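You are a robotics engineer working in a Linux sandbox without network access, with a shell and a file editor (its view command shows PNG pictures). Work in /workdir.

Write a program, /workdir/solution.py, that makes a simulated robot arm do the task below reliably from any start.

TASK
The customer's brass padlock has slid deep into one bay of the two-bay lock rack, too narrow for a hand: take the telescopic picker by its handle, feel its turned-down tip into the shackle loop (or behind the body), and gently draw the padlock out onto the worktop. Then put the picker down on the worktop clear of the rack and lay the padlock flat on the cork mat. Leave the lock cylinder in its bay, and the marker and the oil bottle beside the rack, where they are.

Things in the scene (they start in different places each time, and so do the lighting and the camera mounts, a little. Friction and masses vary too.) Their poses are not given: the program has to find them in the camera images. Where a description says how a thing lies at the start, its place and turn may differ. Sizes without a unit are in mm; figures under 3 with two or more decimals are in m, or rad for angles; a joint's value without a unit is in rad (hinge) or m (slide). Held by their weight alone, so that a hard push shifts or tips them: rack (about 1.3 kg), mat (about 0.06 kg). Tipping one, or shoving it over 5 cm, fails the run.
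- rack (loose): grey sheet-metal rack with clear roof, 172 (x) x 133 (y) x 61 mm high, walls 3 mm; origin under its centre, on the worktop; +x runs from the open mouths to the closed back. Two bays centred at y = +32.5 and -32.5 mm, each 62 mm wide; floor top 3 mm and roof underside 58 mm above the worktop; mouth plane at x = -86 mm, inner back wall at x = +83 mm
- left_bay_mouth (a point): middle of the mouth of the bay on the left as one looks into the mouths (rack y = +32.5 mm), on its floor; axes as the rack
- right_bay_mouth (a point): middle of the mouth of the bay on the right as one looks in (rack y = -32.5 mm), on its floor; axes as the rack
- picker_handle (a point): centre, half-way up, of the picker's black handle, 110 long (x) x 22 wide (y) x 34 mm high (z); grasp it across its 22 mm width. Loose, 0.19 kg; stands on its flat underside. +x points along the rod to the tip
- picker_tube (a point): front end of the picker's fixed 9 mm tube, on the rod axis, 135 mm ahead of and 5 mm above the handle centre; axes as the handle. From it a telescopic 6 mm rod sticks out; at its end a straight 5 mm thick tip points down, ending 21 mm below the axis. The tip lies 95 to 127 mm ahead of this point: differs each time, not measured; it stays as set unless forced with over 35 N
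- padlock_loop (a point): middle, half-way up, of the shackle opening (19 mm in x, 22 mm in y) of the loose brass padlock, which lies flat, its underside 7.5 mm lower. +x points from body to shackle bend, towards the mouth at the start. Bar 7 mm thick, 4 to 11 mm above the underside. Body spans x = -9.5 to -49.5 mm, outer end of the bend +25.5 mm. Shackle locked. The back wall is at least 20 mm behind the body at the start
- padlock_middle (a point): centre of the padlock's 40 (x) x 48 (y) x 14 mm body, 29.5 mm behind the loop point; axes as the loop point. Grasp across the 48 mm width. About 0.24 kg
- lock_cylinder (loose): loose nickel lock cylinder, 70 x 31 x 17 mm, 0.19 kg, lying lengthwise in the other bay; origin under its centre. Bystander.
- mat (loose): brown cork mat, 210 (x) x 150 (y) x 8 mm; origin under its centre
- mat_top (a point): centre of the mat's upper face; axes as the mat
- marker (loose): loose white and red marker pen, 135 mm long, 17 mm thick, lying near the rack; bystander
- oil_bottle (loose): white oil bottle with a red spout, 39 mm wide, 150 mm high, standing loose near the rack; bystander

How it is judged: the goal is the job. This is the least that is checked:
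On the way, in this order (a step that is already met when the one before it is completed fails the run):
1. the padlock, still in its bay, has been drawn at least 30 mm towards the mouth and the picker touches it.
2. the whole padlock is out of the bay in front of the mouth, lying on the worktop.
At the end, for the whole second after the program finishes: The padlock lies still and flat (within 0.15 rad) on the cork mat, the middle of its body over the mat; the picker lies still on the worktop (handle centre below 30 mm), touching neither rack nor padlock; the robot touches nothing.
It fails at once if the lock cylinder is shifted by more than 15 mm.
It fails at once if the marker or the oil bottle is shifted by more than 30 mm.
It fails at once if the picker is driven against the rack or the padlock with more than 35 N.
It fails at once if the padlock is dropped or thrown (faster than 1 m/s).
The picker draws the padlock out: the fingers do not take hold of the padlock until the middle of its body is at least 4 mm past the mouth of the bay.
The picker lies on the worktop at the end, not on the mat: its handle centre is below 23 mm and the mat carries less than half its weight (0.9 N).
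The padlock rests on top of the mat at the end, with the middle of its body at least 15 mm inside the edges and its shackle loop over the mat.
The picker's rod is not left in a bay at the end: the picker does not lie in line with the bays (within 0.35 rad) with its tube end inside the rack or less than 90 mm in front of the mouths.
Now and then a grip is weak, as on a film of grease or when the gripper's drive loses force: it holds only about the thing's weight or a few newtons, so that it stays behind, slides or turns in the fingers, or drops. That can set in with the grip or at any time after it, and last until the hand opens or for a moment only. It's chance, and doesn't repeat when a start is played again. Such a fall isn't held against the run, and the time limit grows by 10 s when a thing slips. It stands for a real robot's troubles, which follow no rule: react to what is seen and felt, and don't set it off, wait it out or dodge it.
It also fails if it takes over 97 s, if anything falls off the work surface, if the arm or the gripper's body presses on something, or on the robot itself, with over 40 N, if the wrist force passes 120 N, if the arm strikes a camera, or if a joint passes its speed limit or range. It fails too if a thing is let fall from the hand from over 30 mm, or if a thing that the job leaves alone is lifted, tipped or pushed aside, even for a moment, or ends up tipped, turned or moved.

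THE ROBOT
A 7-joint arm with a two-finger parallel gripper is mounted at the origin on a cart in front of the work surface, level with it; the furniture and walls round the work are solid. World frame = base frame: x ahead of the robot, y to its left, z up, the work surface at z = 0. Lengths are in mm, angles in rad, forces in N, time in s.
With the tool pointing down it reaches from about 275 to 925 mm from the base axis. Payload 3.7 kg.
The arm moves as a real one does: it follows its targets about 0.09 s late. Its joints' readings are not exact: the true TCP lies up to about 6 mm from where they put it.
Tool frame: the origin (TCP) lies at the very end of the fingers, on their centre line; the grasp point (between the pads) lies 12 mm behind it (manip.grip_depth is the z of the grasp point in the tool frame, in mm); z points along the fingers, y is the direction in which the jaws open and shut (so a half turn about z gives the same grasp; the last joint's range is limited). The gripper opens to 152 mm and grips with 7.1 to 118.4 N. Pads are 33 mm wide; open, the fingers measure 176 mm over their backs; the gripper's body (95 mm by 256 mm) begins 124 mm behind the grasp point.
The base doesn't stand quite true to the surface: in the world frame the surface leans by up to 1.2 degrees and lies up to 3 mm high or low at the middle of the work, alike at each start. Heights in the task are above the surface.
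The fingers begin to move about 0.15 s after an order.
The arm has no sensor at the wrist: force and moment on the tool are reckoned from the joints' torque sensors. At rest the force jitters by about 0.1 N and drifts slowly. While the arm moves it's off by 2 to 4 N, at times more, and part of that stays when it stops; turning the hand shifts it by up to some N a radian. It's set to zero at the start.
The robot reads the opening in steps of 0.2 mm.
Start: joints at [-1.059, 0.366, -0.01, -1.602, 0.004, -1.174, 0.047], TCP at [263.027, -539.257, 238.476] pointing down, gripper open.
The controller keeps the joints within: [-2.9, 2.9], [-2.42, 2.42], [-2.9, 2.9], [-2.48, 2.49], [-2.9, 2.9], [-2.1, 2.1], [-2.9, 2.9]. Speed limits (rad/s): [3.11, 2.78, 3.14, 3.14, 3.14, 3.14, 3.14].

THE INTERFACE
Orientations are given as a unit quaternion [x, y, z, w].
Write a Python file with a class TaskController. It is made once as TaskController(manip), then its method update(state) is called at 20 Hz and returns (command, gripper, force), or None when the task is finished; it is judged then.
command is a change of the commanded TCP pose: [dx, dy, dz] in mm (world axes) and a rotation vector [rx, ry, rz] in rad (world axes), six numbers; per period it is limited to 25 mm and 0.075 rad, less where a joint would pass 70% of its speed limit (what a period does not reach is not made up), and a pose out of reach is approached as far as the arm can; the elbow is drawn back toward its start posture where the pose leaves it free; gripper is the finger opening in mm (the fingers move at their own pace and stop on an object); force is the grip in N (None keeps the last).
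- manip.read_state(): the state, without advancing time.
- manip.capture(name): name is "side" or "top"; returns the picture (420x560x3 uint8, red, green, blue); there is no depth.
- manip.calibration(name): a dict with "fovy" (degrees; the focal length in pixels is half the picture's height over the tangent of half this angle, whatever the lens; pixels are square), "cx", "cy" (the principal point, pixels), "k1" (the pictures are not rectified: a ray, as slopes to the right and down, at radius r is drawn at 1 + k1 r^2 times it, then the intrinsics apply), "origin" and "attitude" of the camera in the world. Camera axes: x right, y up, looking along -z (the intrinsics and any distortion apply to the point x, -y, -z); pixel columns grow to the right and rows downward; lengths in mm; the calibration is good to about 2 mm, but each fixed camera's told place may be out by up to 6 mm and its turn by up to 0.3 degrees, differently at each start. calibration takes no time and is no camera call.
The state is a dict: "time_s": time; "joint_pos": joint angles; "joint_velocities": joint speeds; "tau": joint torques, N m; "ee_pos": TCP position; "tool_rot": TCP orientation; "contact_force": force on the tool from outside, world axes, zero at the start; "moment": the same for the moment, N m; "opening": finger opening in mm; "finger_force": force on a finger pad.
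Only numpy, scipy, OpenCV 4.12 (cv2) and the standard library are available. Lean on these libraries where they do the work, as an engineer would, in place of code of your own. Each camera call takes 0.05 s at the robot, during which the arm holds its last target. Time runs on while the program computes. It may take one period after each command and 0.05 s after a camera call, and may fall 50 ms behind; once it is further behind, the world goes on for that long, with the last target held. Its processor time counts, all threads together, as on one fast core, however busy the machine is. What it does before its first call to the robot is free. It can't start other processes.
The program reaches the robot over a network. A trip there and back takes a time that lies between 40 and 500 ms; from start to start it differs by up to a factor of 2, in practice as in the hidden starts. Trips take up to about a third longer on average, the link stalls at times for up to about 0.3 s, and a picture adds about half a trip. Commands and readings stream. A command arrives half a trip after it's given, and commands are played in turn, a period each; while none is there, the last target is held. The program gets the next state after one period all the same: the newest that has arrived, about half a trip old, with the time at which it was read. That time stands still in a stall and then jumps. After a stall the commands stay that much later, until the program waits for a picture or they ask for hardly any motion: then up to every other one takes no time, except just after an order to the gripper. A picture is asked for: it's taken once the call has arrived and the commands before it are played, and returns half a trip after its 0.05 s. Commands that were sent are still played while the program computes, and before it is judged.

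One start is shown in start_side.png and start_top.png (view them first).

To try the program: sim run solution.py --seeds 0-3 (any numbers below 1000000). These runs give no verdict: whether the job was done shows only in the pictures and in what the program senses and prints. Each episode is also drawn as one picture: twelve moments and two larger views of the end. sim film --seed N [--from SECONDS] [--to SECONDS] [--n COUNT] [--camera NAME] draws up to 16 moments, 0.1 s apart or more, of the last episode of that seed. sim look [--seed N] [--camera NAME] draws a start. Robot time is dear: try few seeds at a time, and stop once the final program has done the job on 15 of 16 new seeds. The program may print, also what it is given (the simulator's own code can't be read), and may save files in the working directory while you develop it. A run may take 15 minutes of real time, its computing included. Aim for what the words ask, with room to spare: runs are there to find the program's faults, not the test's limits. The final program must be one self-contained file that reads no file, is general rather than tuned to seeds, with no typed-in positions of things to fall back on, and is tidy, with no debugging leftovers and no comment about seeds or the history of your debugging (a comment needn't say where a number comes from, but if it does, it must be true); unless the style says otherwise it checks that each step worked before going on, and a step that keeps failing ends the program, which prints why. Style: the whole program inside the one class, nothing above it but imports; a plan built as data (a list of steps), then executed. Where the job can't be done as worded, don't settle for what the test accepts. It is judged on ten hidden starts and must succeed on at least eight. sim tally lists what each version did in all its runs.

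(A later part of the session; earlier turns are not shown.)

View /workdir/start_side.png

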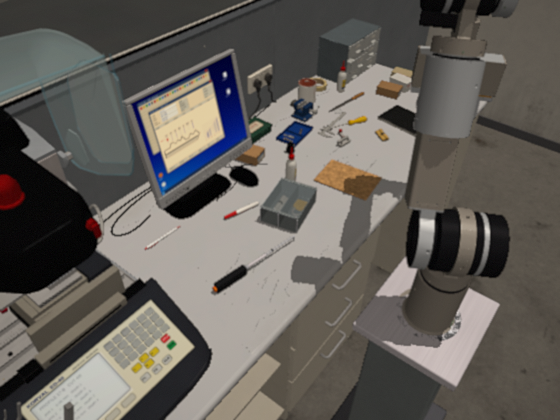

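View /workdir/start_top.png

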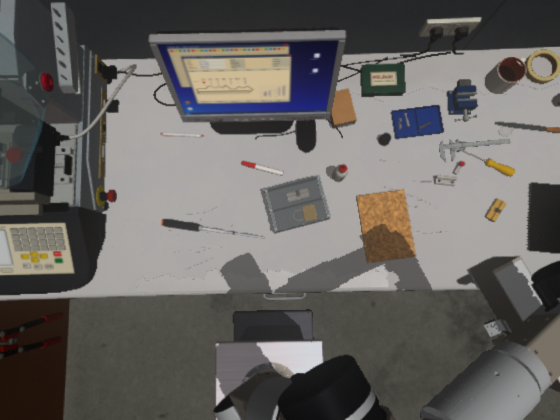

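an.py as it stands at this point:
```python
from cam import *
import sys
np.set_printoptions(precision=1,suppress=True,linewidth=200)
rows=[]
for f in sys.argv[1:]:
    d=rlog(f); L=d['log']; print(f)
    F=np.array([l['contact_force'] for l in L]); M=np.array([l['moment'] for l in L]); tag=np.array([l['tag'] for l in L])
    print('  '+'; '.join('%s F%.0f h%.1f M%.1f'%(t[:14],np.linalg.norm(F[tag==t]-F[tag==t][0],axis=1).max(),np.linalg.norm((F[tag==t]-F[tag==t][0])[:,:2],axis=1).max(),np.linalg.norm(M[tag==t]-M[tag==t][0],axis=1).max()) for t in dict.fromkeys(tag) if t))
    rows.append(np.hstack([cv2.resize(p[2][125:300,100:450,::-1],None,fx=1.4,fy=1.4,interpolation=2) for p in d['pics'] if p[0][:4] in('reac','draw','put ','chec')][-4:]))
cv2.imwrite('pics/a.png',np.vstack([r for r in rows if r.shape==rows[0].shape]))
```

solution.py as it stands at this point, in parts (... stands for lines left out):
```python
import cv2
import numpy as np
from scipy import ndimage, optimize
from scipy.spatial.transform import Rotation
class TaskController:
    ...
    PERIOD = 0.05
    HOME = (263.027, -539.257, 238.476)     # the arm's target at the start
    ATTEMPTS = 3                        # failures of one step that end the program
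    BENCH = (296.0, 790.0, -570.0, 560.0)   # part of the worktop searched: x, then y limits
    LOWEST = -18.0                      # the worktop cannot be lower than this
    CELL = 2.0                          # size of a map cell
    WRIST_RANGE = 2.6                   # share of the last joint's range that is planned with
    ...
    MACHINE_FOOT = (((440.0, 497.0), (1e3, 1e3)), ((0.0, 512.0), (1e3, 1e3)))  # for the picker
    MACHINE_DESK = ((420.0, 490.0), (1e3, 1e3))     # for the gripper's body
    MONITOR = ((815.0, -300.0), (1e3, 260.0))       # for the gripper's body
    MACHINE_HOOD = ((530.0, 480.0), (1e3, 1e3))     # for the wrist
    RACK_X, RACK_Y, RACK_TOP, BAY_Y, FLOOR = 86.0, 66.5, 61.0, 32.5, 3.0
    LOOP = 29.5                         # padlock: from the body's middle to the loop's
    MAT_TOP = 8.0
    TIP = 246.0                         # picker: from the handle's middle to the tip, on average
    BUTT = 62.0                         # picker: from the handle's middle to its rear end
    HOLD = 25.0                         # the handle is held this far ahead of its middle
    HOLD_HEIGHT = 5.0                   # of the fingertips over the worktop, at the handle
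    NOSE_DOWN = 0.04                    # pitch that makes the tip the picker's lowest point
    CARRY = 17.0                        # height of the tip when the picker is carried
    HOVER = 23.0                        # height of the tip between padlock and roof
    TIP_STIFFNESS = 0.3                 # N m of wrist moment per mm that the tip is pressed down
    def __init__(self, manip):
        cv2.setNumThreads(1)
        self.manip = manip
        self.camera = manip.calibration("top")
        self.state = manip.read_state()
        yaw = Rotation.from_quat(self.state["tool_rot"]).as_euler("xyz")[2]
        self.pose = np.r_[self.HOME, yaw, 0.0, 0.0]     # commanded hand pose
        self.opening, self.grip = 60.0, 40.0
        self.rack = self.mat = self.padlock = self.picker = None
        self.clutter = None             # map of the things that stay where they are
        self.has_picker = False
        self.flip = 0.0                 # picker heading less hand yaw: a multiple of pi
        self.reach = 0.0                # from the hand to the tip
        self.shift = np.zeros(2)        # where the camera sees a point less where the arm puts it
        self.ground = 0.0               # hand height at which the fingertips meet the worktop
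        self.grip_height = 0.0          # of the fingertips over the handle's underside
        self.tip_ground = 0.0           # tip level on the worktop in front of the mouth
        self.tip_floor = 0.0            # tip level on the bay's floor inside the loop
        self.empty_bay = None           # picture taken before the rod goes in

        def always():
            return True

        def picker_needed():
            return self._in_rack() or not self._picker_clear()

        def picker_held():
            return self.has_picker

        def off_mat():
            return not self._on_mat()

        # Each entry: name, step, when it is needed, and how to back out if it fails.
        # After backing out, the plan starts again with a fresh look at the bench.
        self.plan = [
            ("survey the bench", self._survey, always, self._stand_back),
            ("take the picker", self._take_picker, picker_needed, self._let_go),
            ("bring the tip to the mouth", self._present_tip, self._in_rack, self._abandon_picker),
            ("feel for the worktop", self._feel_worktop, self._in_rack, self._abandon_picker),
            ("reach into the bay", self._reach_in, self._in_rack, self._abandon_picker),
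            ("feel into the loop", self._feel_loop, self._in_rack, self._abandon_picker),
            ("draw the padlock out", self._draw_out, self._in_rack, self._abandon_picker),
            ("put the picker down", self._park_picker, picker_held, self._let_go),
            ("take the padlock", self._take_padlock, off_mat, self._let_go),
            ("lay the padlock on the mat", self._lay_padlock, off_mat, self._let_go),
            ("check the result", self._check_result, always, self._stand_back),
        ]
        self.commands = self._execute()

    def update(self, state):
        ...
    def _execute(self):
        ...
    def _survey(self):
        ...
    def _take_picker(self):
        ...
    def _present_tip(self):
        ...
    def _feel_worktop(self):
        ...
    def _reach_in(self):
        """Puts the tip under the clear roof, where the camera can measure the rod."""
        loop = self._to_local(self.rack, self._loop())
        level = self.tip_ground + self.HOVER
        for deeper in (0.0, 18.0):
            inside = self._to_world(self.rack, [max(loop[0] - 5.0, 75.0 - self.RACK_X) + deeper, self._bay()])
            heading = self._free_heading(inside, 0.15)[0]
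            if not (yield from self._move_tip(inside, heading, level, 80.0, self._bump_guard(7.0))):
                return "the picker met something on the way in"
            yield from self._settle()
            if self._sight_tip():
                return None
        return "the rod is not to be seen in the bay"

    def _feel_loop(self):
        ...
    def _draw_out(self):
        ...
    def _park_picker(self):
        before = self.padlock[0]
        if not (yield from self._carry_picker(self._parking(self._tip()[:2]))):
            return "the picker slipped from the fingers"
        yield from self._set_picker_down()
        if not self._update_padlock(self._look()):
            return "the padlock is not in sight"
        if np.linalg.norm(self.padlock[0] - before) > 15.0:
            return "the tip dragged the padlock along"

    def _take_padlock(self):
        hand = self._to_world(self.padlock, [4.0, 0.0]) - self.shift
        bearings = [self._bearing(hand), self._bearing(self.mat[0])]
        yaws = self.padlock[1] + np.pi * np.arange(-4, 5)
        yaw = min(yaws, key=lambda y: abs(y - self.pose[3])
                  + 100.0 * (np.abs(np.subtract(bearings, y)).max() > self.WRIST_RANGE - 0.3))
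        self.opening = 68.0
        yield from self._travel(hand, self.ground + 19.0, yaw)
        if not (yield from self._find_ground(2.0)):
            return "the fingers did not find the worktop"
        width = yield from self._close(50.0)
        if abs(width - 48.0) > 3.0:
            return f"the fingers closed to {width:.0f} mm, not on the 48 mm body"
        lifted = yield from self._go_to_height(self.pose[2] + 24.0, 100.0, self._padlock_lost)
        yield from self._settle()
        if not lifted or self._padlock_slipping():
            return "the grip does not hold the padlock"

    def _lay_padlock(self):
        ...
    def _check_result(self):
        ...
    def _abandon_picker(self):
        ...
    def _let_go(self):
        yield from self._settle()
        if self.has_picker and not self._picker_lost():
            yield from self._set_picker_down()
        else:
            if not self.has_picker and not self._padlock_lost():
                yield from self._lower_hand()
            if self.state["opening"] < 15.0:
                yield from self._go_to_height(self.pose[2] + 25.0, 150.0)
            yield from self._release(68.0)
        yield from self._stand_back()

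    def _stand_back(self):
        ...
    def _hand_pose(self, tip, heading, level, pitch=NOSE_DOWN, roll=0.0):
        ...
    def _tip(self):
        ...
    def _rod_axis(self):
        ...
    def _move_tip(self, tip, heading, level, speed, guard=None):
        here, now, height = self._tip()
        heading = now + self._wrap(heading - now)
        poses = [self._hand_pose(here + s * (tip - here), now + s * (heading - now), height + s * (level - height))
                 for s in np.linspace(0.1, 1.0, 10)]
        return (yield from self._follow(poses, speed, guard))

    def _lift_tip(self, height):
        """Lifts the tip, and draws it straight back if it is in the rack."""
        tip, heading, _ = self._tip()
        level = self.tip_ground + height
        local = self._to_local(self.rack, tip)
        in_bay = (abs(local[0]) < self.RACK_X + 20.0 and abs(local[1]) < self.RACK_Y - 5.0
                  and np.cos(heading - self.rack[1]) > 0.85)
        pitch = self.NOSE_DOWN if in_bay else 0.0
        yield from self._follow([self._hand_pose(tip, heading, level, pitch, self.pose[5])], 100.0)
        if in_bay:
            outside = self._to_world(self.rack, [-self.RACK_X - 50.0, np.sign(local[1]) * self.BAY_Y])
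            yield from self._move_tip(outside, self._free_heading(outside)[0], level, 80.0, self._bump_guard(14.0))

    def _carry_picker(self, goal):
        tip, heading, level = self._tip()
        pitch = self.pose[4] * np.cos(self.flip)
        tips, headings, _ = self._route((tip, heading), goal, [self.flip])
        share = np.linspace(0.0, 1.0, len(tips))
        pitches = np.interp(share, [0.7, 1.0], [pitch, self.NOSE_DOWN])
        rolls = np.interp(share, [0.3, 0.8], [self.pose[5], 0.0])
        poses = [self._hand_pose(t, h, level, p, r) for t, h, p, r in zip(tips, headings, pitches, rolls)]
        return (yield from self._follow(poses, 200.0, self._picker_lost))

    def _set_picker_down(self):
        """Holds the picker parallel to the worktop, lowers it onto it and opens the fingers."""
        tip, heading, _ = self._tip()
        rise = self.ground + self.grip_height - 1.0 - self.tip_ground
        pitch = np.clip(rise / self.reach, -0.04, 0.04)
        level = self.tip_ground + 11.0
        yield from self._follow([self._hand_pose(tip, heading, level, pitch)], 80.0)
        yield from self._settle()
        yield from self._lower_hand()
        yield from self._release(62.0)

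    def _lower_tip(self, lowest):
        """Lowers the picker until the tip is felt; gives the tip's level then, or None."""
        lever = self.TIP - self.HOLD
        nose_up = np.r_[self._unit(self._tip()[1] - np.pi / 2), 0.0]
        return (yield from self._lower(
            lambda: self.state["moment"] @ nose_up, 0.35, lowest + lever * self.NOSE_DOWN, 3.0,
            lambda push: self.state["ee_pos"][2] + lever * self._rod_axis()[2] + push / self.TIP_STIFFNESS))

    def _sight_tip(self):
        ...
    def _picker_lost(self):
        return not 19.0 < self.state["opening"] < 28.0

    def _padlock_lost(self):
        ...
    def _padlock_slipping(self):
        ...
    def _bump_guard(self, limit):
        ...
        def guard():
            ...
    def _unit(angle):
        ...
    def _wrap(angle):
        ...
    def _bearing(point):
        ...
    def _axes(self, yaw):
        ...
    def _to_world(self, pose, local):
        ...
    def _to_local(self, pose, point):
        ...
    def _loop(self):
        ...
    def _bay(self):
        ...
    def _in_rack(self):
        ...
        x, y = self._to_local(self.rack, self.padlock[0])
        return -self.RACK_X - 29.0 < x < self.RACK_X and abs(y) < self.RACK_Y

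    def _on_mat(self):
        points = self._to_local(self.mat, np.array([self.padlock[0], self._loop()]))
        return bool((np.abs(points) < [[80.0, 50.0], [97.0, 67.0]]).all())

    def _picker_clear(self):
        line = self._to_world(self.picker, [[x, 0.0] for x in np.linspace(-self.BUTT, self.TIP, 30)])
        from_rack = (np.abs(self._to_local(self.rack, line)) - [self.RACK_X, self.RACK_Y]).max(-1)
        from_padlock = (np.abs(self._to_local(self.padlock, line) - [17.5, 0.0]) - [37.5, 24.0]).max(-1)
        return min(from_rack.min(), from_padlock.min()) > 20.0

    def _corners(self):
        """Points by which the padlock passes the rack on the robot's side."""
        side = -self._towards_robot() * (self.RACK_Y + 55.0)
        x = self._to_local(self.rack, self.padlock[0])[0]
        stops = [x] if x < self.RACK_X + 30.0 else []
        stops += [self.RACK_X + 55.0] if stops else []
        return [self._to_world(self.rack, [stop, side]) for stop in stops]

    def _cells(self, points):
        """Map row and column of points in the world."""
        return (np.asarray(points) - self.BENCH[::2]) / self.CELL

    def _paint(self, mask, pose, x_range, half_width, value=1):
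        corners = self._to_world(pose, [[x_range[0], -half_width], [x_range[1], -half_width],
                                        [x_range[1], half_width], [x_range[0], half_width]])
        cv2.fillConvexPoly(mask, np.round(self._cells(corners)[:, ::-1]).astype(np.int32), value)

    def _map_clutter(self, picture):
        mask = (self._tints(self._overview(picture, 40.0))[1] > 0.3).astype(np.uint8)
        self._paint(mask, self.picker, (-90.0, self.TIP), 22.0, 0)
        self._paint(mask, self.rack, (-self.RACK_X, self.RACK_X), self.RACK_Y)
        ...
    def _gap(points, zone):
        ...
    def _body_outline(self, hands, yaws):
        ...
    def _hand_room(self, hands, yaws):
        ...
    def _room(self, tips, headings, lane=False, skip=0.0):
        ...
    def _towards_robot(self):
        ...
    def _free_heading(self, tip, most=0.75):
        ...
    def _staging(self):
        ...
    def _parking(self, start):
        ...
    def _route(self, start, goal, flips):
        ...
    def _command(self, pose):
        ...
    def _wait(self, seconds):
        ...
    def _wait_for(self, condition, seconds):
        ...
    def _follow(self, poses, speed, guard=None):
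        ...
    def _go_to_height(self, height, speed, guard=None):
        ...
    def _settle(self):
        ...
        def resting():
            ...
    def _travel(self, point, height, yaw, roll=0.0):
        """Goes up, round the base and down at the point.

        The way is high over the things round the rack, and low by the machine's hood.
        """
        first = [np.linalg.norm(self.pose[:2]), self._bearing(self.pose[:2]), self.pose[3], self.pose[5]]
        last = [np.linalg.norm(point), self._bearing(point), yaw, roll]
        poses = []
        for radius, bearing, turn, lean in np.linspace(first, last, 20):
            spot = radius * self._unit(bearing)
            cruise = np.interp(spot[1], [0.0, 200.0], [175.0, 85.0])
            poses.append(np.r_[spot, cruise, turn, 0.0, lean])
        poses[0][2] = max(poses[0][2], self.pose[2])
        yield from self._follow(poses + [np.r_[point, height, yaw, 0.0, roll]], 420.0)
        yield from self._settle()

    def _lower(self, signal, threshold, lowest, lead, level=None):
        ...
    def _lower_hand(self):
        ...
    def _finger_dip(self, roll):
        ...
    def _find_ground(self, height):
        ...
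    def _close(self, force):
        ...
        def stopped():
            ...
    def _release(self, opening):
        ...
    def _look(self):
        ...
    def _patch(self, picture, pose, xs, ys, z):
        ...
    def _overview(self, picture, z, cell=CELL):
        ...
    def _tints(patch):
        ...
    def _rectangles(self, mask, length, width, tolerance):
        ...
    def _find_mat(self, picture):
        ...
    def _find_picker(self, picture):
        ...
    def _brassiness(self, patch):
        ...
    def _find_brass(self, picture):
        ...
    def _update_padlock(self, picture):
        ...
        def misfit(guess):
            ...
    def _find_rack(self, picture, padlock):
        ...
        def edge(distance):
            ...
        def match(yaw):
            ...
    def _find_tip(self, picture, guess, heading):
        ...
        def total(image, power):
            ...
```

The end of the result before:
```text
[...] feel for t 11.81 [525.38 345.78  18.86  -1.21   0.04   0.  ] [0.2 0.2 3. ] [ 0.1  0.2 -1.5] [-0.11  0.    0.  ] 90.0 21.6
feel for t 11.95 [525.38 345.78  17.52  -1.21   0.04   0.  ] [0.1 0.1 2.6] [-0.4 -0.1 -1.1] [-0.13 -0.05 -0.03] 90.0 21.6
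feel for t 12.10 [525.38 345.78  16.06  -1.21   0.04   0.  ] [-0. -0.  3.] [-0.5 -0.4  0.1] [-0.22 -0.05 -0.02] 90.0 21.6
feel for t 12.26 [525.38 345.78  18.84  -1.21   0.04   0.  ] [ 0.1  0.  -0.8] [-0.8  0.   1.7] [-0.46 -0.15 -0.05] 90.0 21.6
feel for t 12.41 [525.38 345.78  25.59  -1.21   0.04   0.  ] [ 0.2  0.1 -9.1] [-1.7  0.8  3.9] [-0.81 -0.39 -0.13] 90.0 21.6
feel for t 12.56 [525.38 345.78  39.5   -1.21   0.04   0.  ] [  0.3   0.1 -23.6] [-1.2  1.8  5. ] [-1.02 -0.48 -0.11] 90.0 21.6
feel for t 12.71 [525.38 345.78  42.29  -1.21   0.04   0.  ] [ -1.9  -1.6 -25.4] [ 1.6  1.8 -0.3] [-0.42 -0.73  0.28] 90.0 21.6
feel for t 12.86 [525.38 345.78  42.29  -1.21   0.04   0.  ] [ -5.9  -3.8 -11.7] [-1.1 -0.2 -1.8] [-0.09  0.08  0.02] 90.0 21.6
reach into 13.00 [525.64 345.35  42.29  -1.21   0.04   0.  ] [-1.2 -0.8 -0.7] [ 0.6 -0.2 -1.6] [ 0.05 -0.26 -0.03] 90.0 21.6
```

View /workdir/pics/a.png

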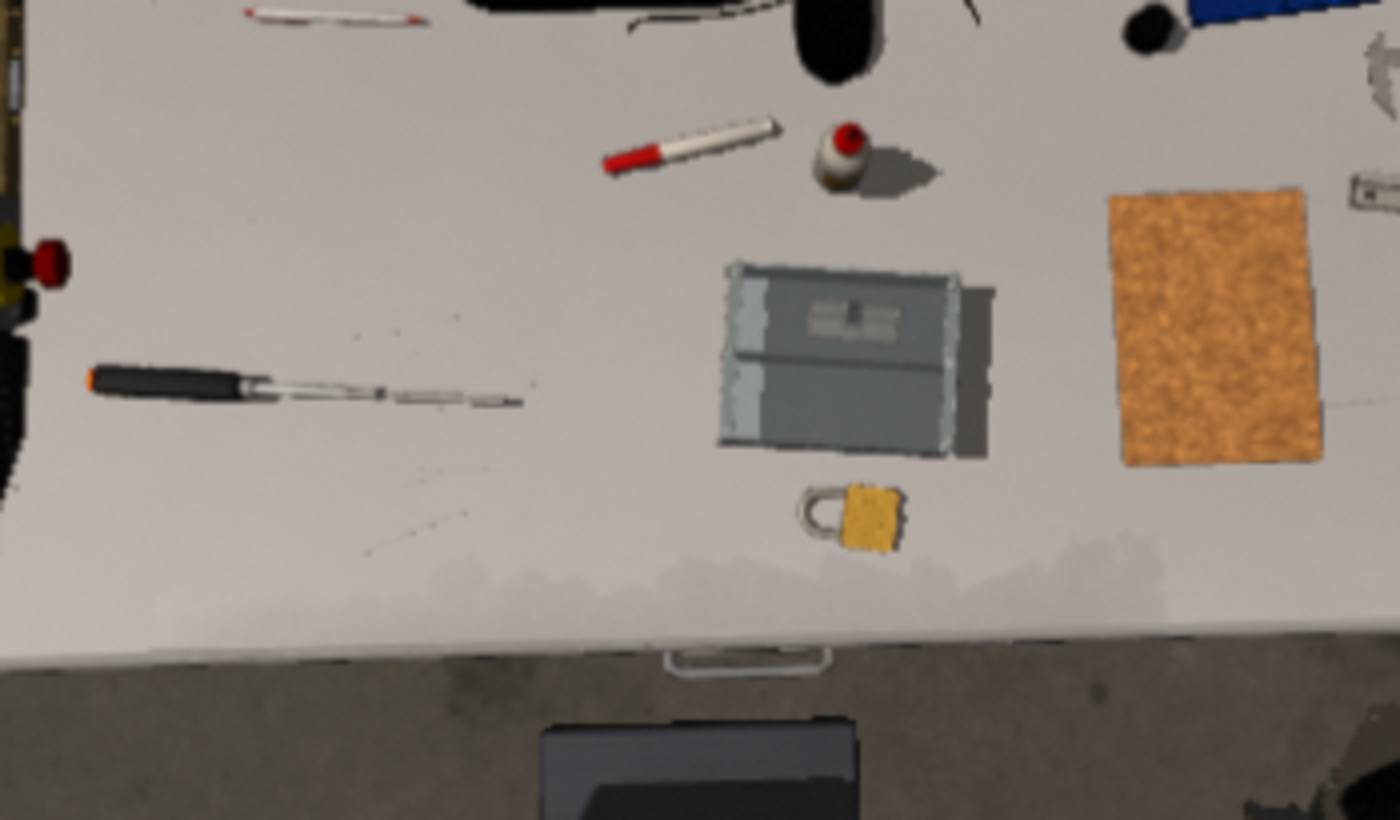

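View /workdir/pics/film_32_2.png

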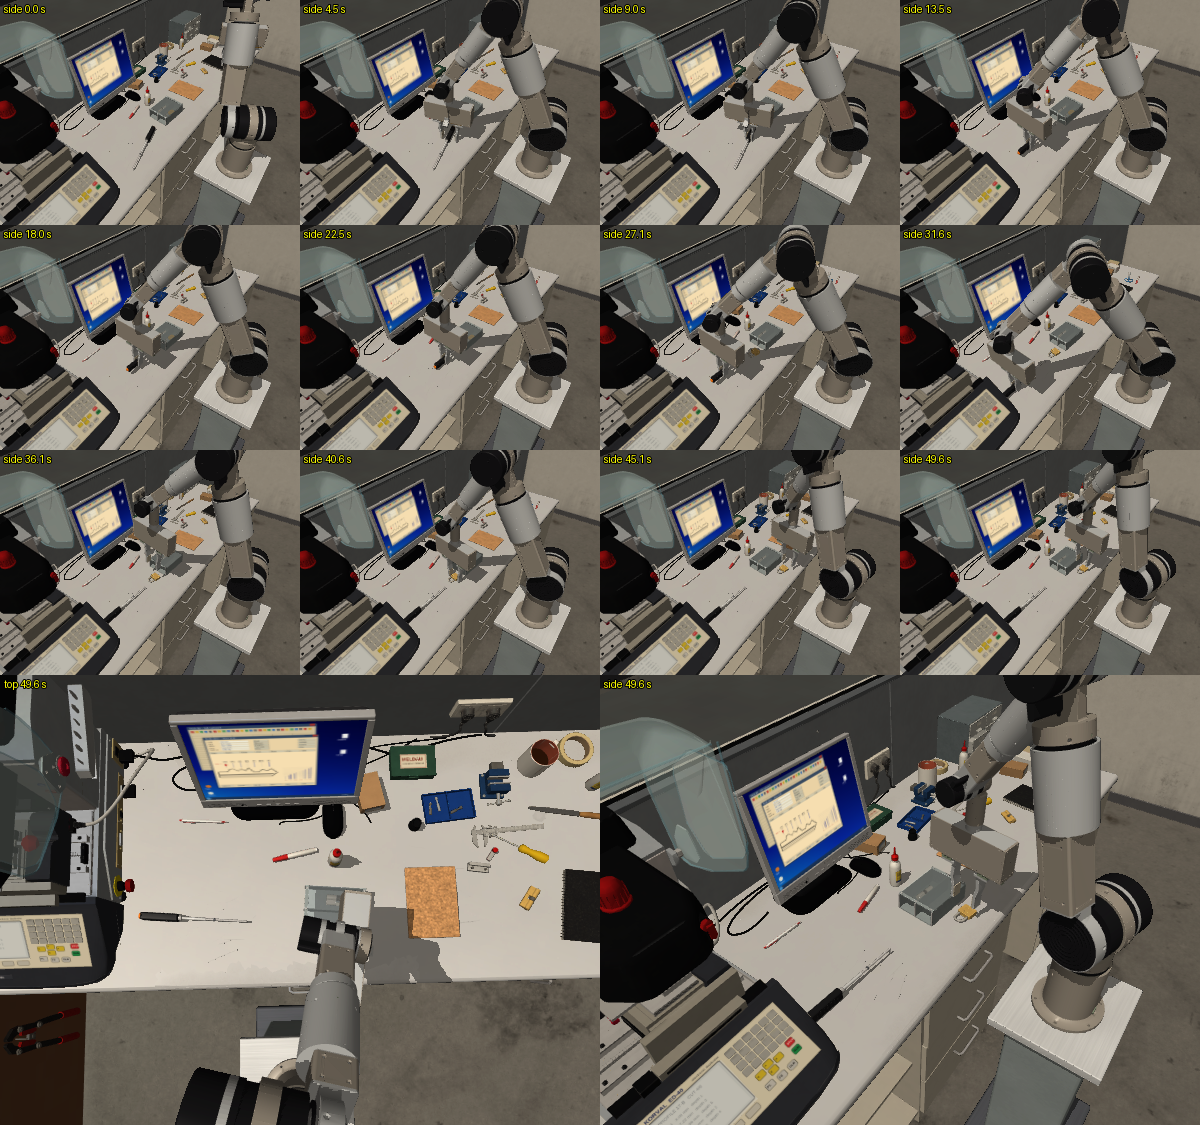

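```bash
cd /workdir; python3 - <<'E'
s=open('/workdir/solution.py').read()
def rep(a,b,n=1):
    global s
    assert s.count(a)==n,(a,s.count(a))
    s=s.replace(a,b)
rep('''        yield from self._follow(poses + [np.r_[point, height, yaw, 0.0, roll]], 420.0)
        yield from self._settle()
''','''        yield from self._follow(poses + [np.r_[point, max(height, 85.0), yaw, 0.0, roll]], 420.0)
        if height < 85.0:
            yield from self._wait_for(lambda: np.linalg.norm(self.state["ee_pos"][:2] - point) < 5.0, 1.0)
            yield from self._go_to_height(height, 200.0)
        yield from self._settle()
''')
rep('''        hand = self._to_world(self.padlock, [4.0, 0.0]) - self.shift
''','''        self.opening = 68.0
        fingers = np.array([[x, y] for x in (-17.0, 17.0) for y in (-46.0, 46.0)])

        def room(offset):
            return self._rack_gap(self._to_world(self.padlock, fingers + offset)).min()

        offset = max(([4.0, y] for y in (0.0, -3.0, 3.0, -6.0, 6.0)), key=lambda o: min(room(o), 15.0))
        if room(offset) < 4.0:
            return "it lies too near the rack for the fingers"
        hand = self._to_world(self.padlock, offset) - self.shift
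''')
rep('''        self.opening = 68.0
        yield from self._travel(hand, self.ground''','''        yield from self._travel(hand, self.ground''')
rep('''        from_rack = (np.abs(self._to_local(self.rack, line)) - [self.RACK_X, self.RACK_Y]).max(-1)
''','')
rep("min(from_rack.min(),","min(self._rack_gap(line).min(),")
rep('''    def _picker_clear(self):''','''    def _rack_gap(self, points):
        return (np.abs(self._to_local(self.rack, points)) - [self.RACK_X, self.RACK_Y]).max(-1)

    def _picker_clear(self):''')
a=s.index("    def _corners"); b=s.index("    def _cells")
s=s[:a]+'''    def _corners(self):
        """Points by which the padlock passes the rack on the robot's side.

        Where the worktop allows, the lane leaves room to pick the padlock up again in it.
        """
        x = self._to_local(self.rack, self.padlock[0])[0]
        corners = []
        for stop in [x, self.RACK_X + 65.0] if x < self.RACK_X + 40.0 else []:
            for gap in np.arange(85.0, 50.0, -5.0):
                corner = self._to_world(self.rack, [stop, -self._towards_robot() * (self.RACK_Y + gap)])
                if corner[0] > self.BENCH[0] + 55.0:
                    break
            corners.append(corner)
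        return corners

'''+s[b:]
rep("return not 19.0 < self","return not 20.5 < self")
a=s.index("    def _lift_tip"); b=s.index("    def _carry_picker")
s=s[:a]+'''    def _lift_tip(self, height):
        """Lifts the tip to a height at least, and draws it back if it is in a bay."""
        tip, heading, level = self._tip()
        yield from self._go_to_height(self.pose[2] + max(self.tip_ground + height - level, 0.0), 100.0)
        local = self._to_local(self.rack, tip)
        if (abs(local[0]) < self.RACK_X + 10.0 and abs(local[1]) < self.RACK_Y - 5.0
                and np.cos(heading - self.rack[1]) > 0.9):
            yield from self._settle()
            outside = self._to_world(self.rack, [-self.RACK_X - 50.0, np.sign(local[1]) * self.BAY_Y])
            yield from self._move_tip(outside, self._free_heading(outside)[0], self._tip()[2], 80.0,
                                      self._bump_guard(14.0))

'''+s[b:]
a=s.index("    def _set_picker_down"); b=s.index("    def _lower_tip")
s=s[:a]+'''    def _set_picker_down(self, slipped):
        """Holds the picker parallel to the worktop, lowers it onto it and opens the fingers.

        One that may have slipped hangs lower than is known, so it creeps all the way.
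        """
        standing = self.ground + self.grip_height
        pitch = np.clip((standing - 1.0 - self.tip_ground) / self.reach, -0.04, 0.04)
        if slipped:
            pose = self.pose + [0, 0, 3.0, 0, 0, 0]
        else:
            pose = np.r_[self.pose[:2], standing + 14.0, self.pose[3], pitch * np.cos(self.flip), 0.0]
        yield from self._follow([pose], 80.0)
        yield from self._settle()
        yield from self._lower_hand()
        yield from self._release(62.0)

'''+s[b:]
rep('''        yield from self._set_picker_down()
        if not self._update''','''        yield from self._set_picker_down(slipped=False)
        if not self._update''')
rep("self._set_picker_down()","self._set_picker_down(slipped=True)")
rep('''            return "the picker met something on the way in"''','''            return "the picker slipped or met something on the way in"''')
rep('''        here, now, height = self._tip()
        heading = now + self._wrap(heading - now)
        poses = [self._hand_pose(here + s * (tip - here), now + s * (heading - now), height + s * (level - height))
                 for s in np.linspace(0.1, 1.0, 10)]
''','''        here, now, height = self._tip()
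        start = np.r_[here, now, height, self.pose[4] * np.cos(self.flip)]
        end = np.r_[tip, now + self._wrap(heading - now), level, self.NOSE_DOWN]
        poses = [self._hand_pose(way[:2], *way[2:]) for way in np.linspace(start, end, 10)]
''')
open('/workdir/solution.py','w').write(s)
E
sed -i "s/^    rows.append(np.hstack(/    if d['pics'][-1][0][:4]=='chec': rows.append(np.hstack(/" an.py
rm logs/r_*; cat solution.py tail.py inject.py > dev.py; sim run dev.py --seeds 2,3,7,5 | grep -v "survey the bench   " | cut -c1-170; python3 an.py logs/r_*; cp logs/r_* keep/
```

View /workdir/pics/a.png

```text
seed 2: ran (67.62 s, 0.82 s of it while the program computed)
  peaks (forces smoothed over 0.04 s; joint_speed as a share of its limit): {'wrist_N': 55.06, 'joint_speed': 0.32}
  printed:
      9.2 + 8.9 take the picker              gnd -2.9 tipg 1.1 tipf 0.0 open 21.6 reach 221.0 shift [0. 0.] pad ([21.3, -32.4], -0.08)
     12.2 + 3.0 bring the tip to the mouth   gnd -2.9 tipg 1.1 tipf 0.0 open 21.6 reach 221.0 shift [0. 0.] pad ([21.3, -32.4], -0.08)
     17.1 + 4.9 feel for the worktop         gnd -2.9 tipg 5.4 tipf 0.0 open 21.6 reach 221.0 shift [0. 0.] pad ([21.2, -32.4], -0.08)
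     19.8 + 2.7 reach into the bay           gnd -2.9 tipg 5.4 tipf 0.0 open 21.6 reach 223.0 shift [ 1.  -0.1] pad ([21.2, -32.4], -0.08)
     22.6 + 2.8 feel into the loop           gnd -2.9 tipg 5.4 tipf 10.6 open 21.6 reach 223.0 shift [ 1.  -0.1] pad ([21.2, -32.4], -0.08)
     27.6 + 5.0 draw the padlock out         gnd -2.9 tipg 5.4 tipf 10.6 open 21.6 reach 223.0 shift [ 1.  -0.1] pad ([-141.4, -28.0], -0.1)
     35.5 + 7.9 put the picker down          gnd -2.9 tipg 5.4 tipf 10.6 open 62.0 reach 223.0 shift [ 1.  -0.1] pad ([-141.0, -28.1], -0.11)
     43.8 + 8.3 take the padlock             gnd -1.2 tipg 5.4 tipf 10.6 open 47.8 reach 223.0 shift [ 1.  -0.1] pad ([-141.0, -28.1], -0.11)
     45.1 + 1.3 lay the padlock on the mat   gnd -1.2 tipg 5.4 tipf 10.6 open 51.3 reach 223.0 shift [ 1.  -0.1] pad ([-141.0, -28.1], -0.11)
    45.1 s: could not lay the padlock on the mat: the grip on the padlock gave way
     49.1 + 4.0 back:_let_go                 gnd -1.2 tipg 5.4 tipf 10.6 open 68.1 reach 223.0 shift [ 1.  -0.1] pad ([-141.0, -28.1], -0.11)
     58.0 + 8.6 take the padlock             gnd 0.5 tipg 5.4 tipf 10.6 open 47.8 reach 223.0 shift [ 1.  -0.1] pad ([-17.2, -148.0], -0.05)
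     63.0 + 5.0 lay the padlock on the mat   gnd 0.5 tipg 5.4 tipf 10.6 open 67.9 reach 223.0 shift [ 1.  -0.1] pad ([301.0, 24.5], 0.09)
     66.2 + 3.2 check the result             gnd 0.5 tipg 5.4 tipf 10.6 open 68.1 reach 223.0 shift [ 1.  -0.1] pad ([305.7, 27.9], 0.09)
    66.2 s: the padlock is on the mat and the picker is down.
    /workdir/logs/r_37602.pkl max j7 2.25
seed 3: ran (77.49 s, 0.8 s of it while the program computed)
  peaks (forces smoothed over 0.04 s; joint_speed as a share of its limit): {'wrist_N': 37.1, 'joint_speed': 0.26}
  printed:
      9.9 + 9.7 take the picker              gnd -6.9 tipg -2.9 tipf 0.0 open 21.6 reach 221.0 shift [0. 0.] pad ([32.0, -36.3], -0.07)
     10.8 + 0.8 bring the tip to the mouth   gnd -6.9 tipg -2.9 tipf 0.0 open 28.0 reach 221.0 shift [0. 0.] pad ([32.0, -36.3], -0.07)
    10.8 s: could not bring the tip to the mouth: the picker slipped from the fingers
     18.7 + 8.0 back:_abandon_picker         gnd -6.9 tipg -2.9 tipf 0.0 open 62.0 reach 221.0 shift [0. 0.] pad ([32.0, -36.3], -0.07)
     25.6 + 6.7 take the picker              gnd -5.2 tipg -1.2 tipf 0.0 open 22.0 reach 221.0 shift [0. 0.] pad ([32.0, -36.3], -0.07)
     26.1 + 0.4 bring the tip to the mouth   gnd -5.2 tipg -1.2 tipf 0.0 open 21.6 reach 221.0 shift [0. 0.] pad ([32.0, -36.3], -0.07)
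     27.2 + 1.2 feel for the worktop         gnd -5.2 tipg -1.2 tipf 0.0 open 21.6 reach 221.0 shift [0. 0.] pad ([32.0, -36.3], -0.07)
    27.2 s: could not feel for the worktop: the tip did not meet the worktop where it should; the picker has slipped
     35.2 + 8.0 back:_abandon_picker         gnd -5.2 tipg -1.2 tipf 0.0 open 62.0 reach 221.0 shift [0. 0.] pad ([32.0, -36.3], -0.07)
     42.1 + 6.7 take the picker              gnd -4.9 tipg -0.8 tipf 0.0 open 21.6 reach 221.0 shift [0. 0.] pad ([32.0, -36.3], -0.07)
     42.6 + 0.5 bring the tip to the mouth   gnd -4.9 tipg -0.8 tipf 0.0 open 21.6 reach 221.0 shift [0. 0.] pad ([32.0, -36.3], -0.07)
     46.3 + 3.7 feel for the worktop         gnd -4.9 tipg -2.3 tipf 0.0 open 21.6 reach 221.0 shift [0. 0.] pad ([32.0, -36.3], -0.07)
     48.5 + 2.3 reach into the bay           gnd -4.9 tipg -2.3 tipf 0.0 open 21.6 reach 225.5 shift [-4.  -0.6] pad ([32.0, -36.3], -0.07)
     51.3 + 2.8 feel into the loop           gnd -4.9 tipg -2.3 tipf 3.2 open 21.6 reach 225.5 shift [-4.  -0.6] pad ([32.0, -36.3], -0.07)
     56.1 + 4.8 draw the padlock out         gnd -4.9 tipg -2.3 tipf 3.2 open 21.6 reach 225.5 shift [-4.  -0.6] pad ([-142.4, -28.3], -0.11)
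     61.0 + 4.9 put the picker down          gnd -4.9 tipg -2.3 tipf 3.2 open 62.0 reach 225.5 shift [-4.  -0.6] pad ([-142.3, -28.3], -0.11)
     68.2 + 7.2 take the padlock             gnd -1.6 tipg -2.3 tipf 3.2 open 47.8 reach 225.5 shift [-4.  -0.6] pad ([-142.3, -28.3], -0.11)
     73.6 + 5.4 lay the padlock on the mat   gnd -1.6 tipg -2.3 tipf 3.2 open 68.1 reach 225.5 shift [-4.  -0.6] pad ([234.5, -11.2], -0.04)
     76.1 + 2.5 check the result             gnd -1.6 tipg -2.3 tipf 3.2 open 68.1 reach 225.5 shift [-4.  -0.6] pad ([238.6, -8.5], -0.04)
    76.1 s: the padlock is on the mat and the picker is down.
    /workdir/logs/r_39126.pkl max j7 2.28
seed 7: ran (64.08 s, 0.88 s of it while the program computed)
  peaks (forces smoothed over 0.04 s; joint_speed as a share of its limit): {'wrist_N': 39.66, 'joint_speed': 0.34}
  printed:
     10.1 + 9.9 take the picker              gnd -3.6 tipg 0.4 tipf 0.0 open 21.6 reach 221.0 shift [0. 0.] pad ([32.7, -32.4], 0.04)
     12.5 + 2.5 bring the tip to the mouth   gnd -3.6 tipg 0.4 tipf 0.0 open 21.6 reach 221.0 shift [0. 0.] pad ([32.7, -32.4], 0.04)
     17.7 + 5.1 feel for the worktop         gnd -3.6 tipg 4.1 tipf 0.0 open 21.6 reach 221.0 shift [0. 0.] pad ([32.7, -32.4], 0.04)
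     20.0 + 2.4 reach into the bay           gnd -3.6 tipg 4.1 tipf 0.0 open 21.6 reach 233.5 shift [-2. -0.] pad ([32.7, -32.4], 0.04)
     23.2 + 3.2 feel into the loop           gnd -3.6 tipg 4.1 tipf 9.0 open 21.6 reach 233.5 shift [-2. -0.] pad ([32.7, -32.4], 0.04)
     28.1 + 4.9 draw the padlock out         gnd -3.6 tipg 4.1 tipf 9.0 open 21.6 reach 233.5 shift [-2. -0.] pad ([-142.4, -28.3], -0.1)
     28.6 + 0.5 put the picker down          gnd -3.6 tipg 4.1 tipf 9.0 open 29.7 reach 233.5 shift [-2. -0.] pad ([-142.4, -28.3], -0.1)
    28.6 s: could not put the picker down: the picker slipped from the fingers
     33.2 + 4.6 back:_let_go                 gnd -3.6 tipg 4.1 tipf 9.0 open 68.1 reach 233.5 shift [-2. -0.] pad ([-142.4, -28.3], -0.1)
     41.0 + 7.6 take the picker              gnd -5.3 tipg -0.8 tipf 9.0 open 21.6 reach 221.0 shift [-2. -0.] pad ([-142.7, -28.4], -0.09)
     48.0 + 7.0 put the picker down          gnd -5.3 tipg -0.8 tipf 9.0 open 62.0 reach 221.0 shift [-2. -0.] pad ([-142.8, -28.4], -0.09)
     55.0 + 7.0 take the padlock             gnd -1.1 tipg -0.8 tipf 9.0 open 47.8 reach 221.0 shift [-2. -0.] pad ([-142.8, -28.4], -0.09)
     59.8 + 4.8 lay the padlock on the mat   gnd -1.1 tipg -0.8 tipf 9.0 open 68.1 reach 221.0 shift [-2. -0.] pad ([194.8, -105.0], -0.08)
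     62.7 + 2.9 check the result             gnd -1.1 tipg -0.8 tipf 9.0 open 68.1 reach 221.0 shift [-2. -0.] pad ([199.4, -102.7], -0.07)
    62.7 s: the padlock is on the mat and the picker is down.
    /workdir/logs/r_39102.pkl max j7 2.30
seed 5: stopped at 28.08 s: the force at the wrist passed 120 N (28.08 s, 0.53 s of it while the program computed)
  peaks (forces smoothed over 0.04 s; joint_speed as a share of its limit): {'wrist_N': 120.07, 'joint_speed': 0.36}
  printed:
     10.0 + 9.6 take the picker              gnd -4.1 tipg 0.0 tipf 0.0 open 21.6 reach 221.0 shift [0. 0.] pad ([15.9, 31.3], -0.06)
     13.2 + 3.2 bring the tip to the mouth   gnd -4.1 tipg 0.0 tipf 0.0 open 21.6 reach 221.0 shift [0. 0.] pad ([15.9, 31.3], -0.06)
     18.0 + 4.8 feel for the worktop         gnd -4.1 tipg 4.7 tipf 0.0 open 21.6 reach 221.0 shift [0. 0.] pad ([15.9, 31.3], -0.06)
     20.3 + 2.3 reach into the bay           gnd -4.1 tipg 4.7 tipf 0.0 open 21.6 reach 218.5 shift [-3.5  0. ] pad ([15.9, 31.3], -0.06)
seed 2 drawn, picture: /workdir/pics/film_36_2.png
seed 3 drawn, picture: /workdir/pics/film_36_3.png
seed 5 drawn, picture: /workdir/pics/film_36_5.png
seed 7 drawn, picture: /workdir/pics/film_36_7.png
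4 run
logs/r_36635.pkl
  survey the ben F0 h0.0 M0.0; take the picke F33 h8.9 M1.5; bring the tip  F7 h7.3 M2.3; feel for the w F8 h3.0 M2.1; reach into the F3 h1.8 M0.5; feel into the  F121 h17.0 M5.4
logs/r_37602.pkl
  survey the ben F2 h2.0 M0.1; take the picke F45 h11.6 M1.9; bring the tip  F5 h4.3 M0.5; feel for the w F10 h3.8 M2.0; reach into the F4 h3.2 M0.4; feel into the  F4 h2.0 M0.4; draw the padlo F7 h5.0 M1.4; put the picker F17 h4.5 M0.7; take the padlo F62 h15.2 M1.9; lay the padloc F16 h4.3 M1.0; back:_let_go F7 h6.7 M0.6; check the resu F5 h3.7 M0.3
logs/r_39102.pkl
  survey the ben F0 h0.3 M0.1; take the picke F42 h13.0 M2.5; bring the tip  F4 h3.4 M0.4; feel for the w F7 h3.4 M1.7; reach into the F2 h2.2 M0.3; feel into the  F4 h2.6 M0.5; draw the padlo F6 h3.7 M0.6; put the picker F24 h5.7 M1.6; back:_let_go F7 h7.4 M0.8; take the padlo F30 h7.0 M1.3; lay the padloc F29 h8.5 M1.1; check the resu F9 h9.1 M1.0
logs/r_39126.pkl
  survey the ben F2 h1.7 M0.1; take the picke F36 h9.9 M1.4; bring the tip  F4 h3.8 M0.5; back:_abandon_ F7 h4.9 M1.4; feel for the w F8 h3.8 M1.0; reach into the F3 h2.6 M0.2; feel into the  F3 h2.6 M0.5; draw the padlo F6 h4.4 M1.0; put the picker F21 h4.9 M1.3; take the padlo F38 h8.6 M2.0; lay the padloc F20 h5.4 M1.3; check the resu F6 h3.7 M0.4
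```

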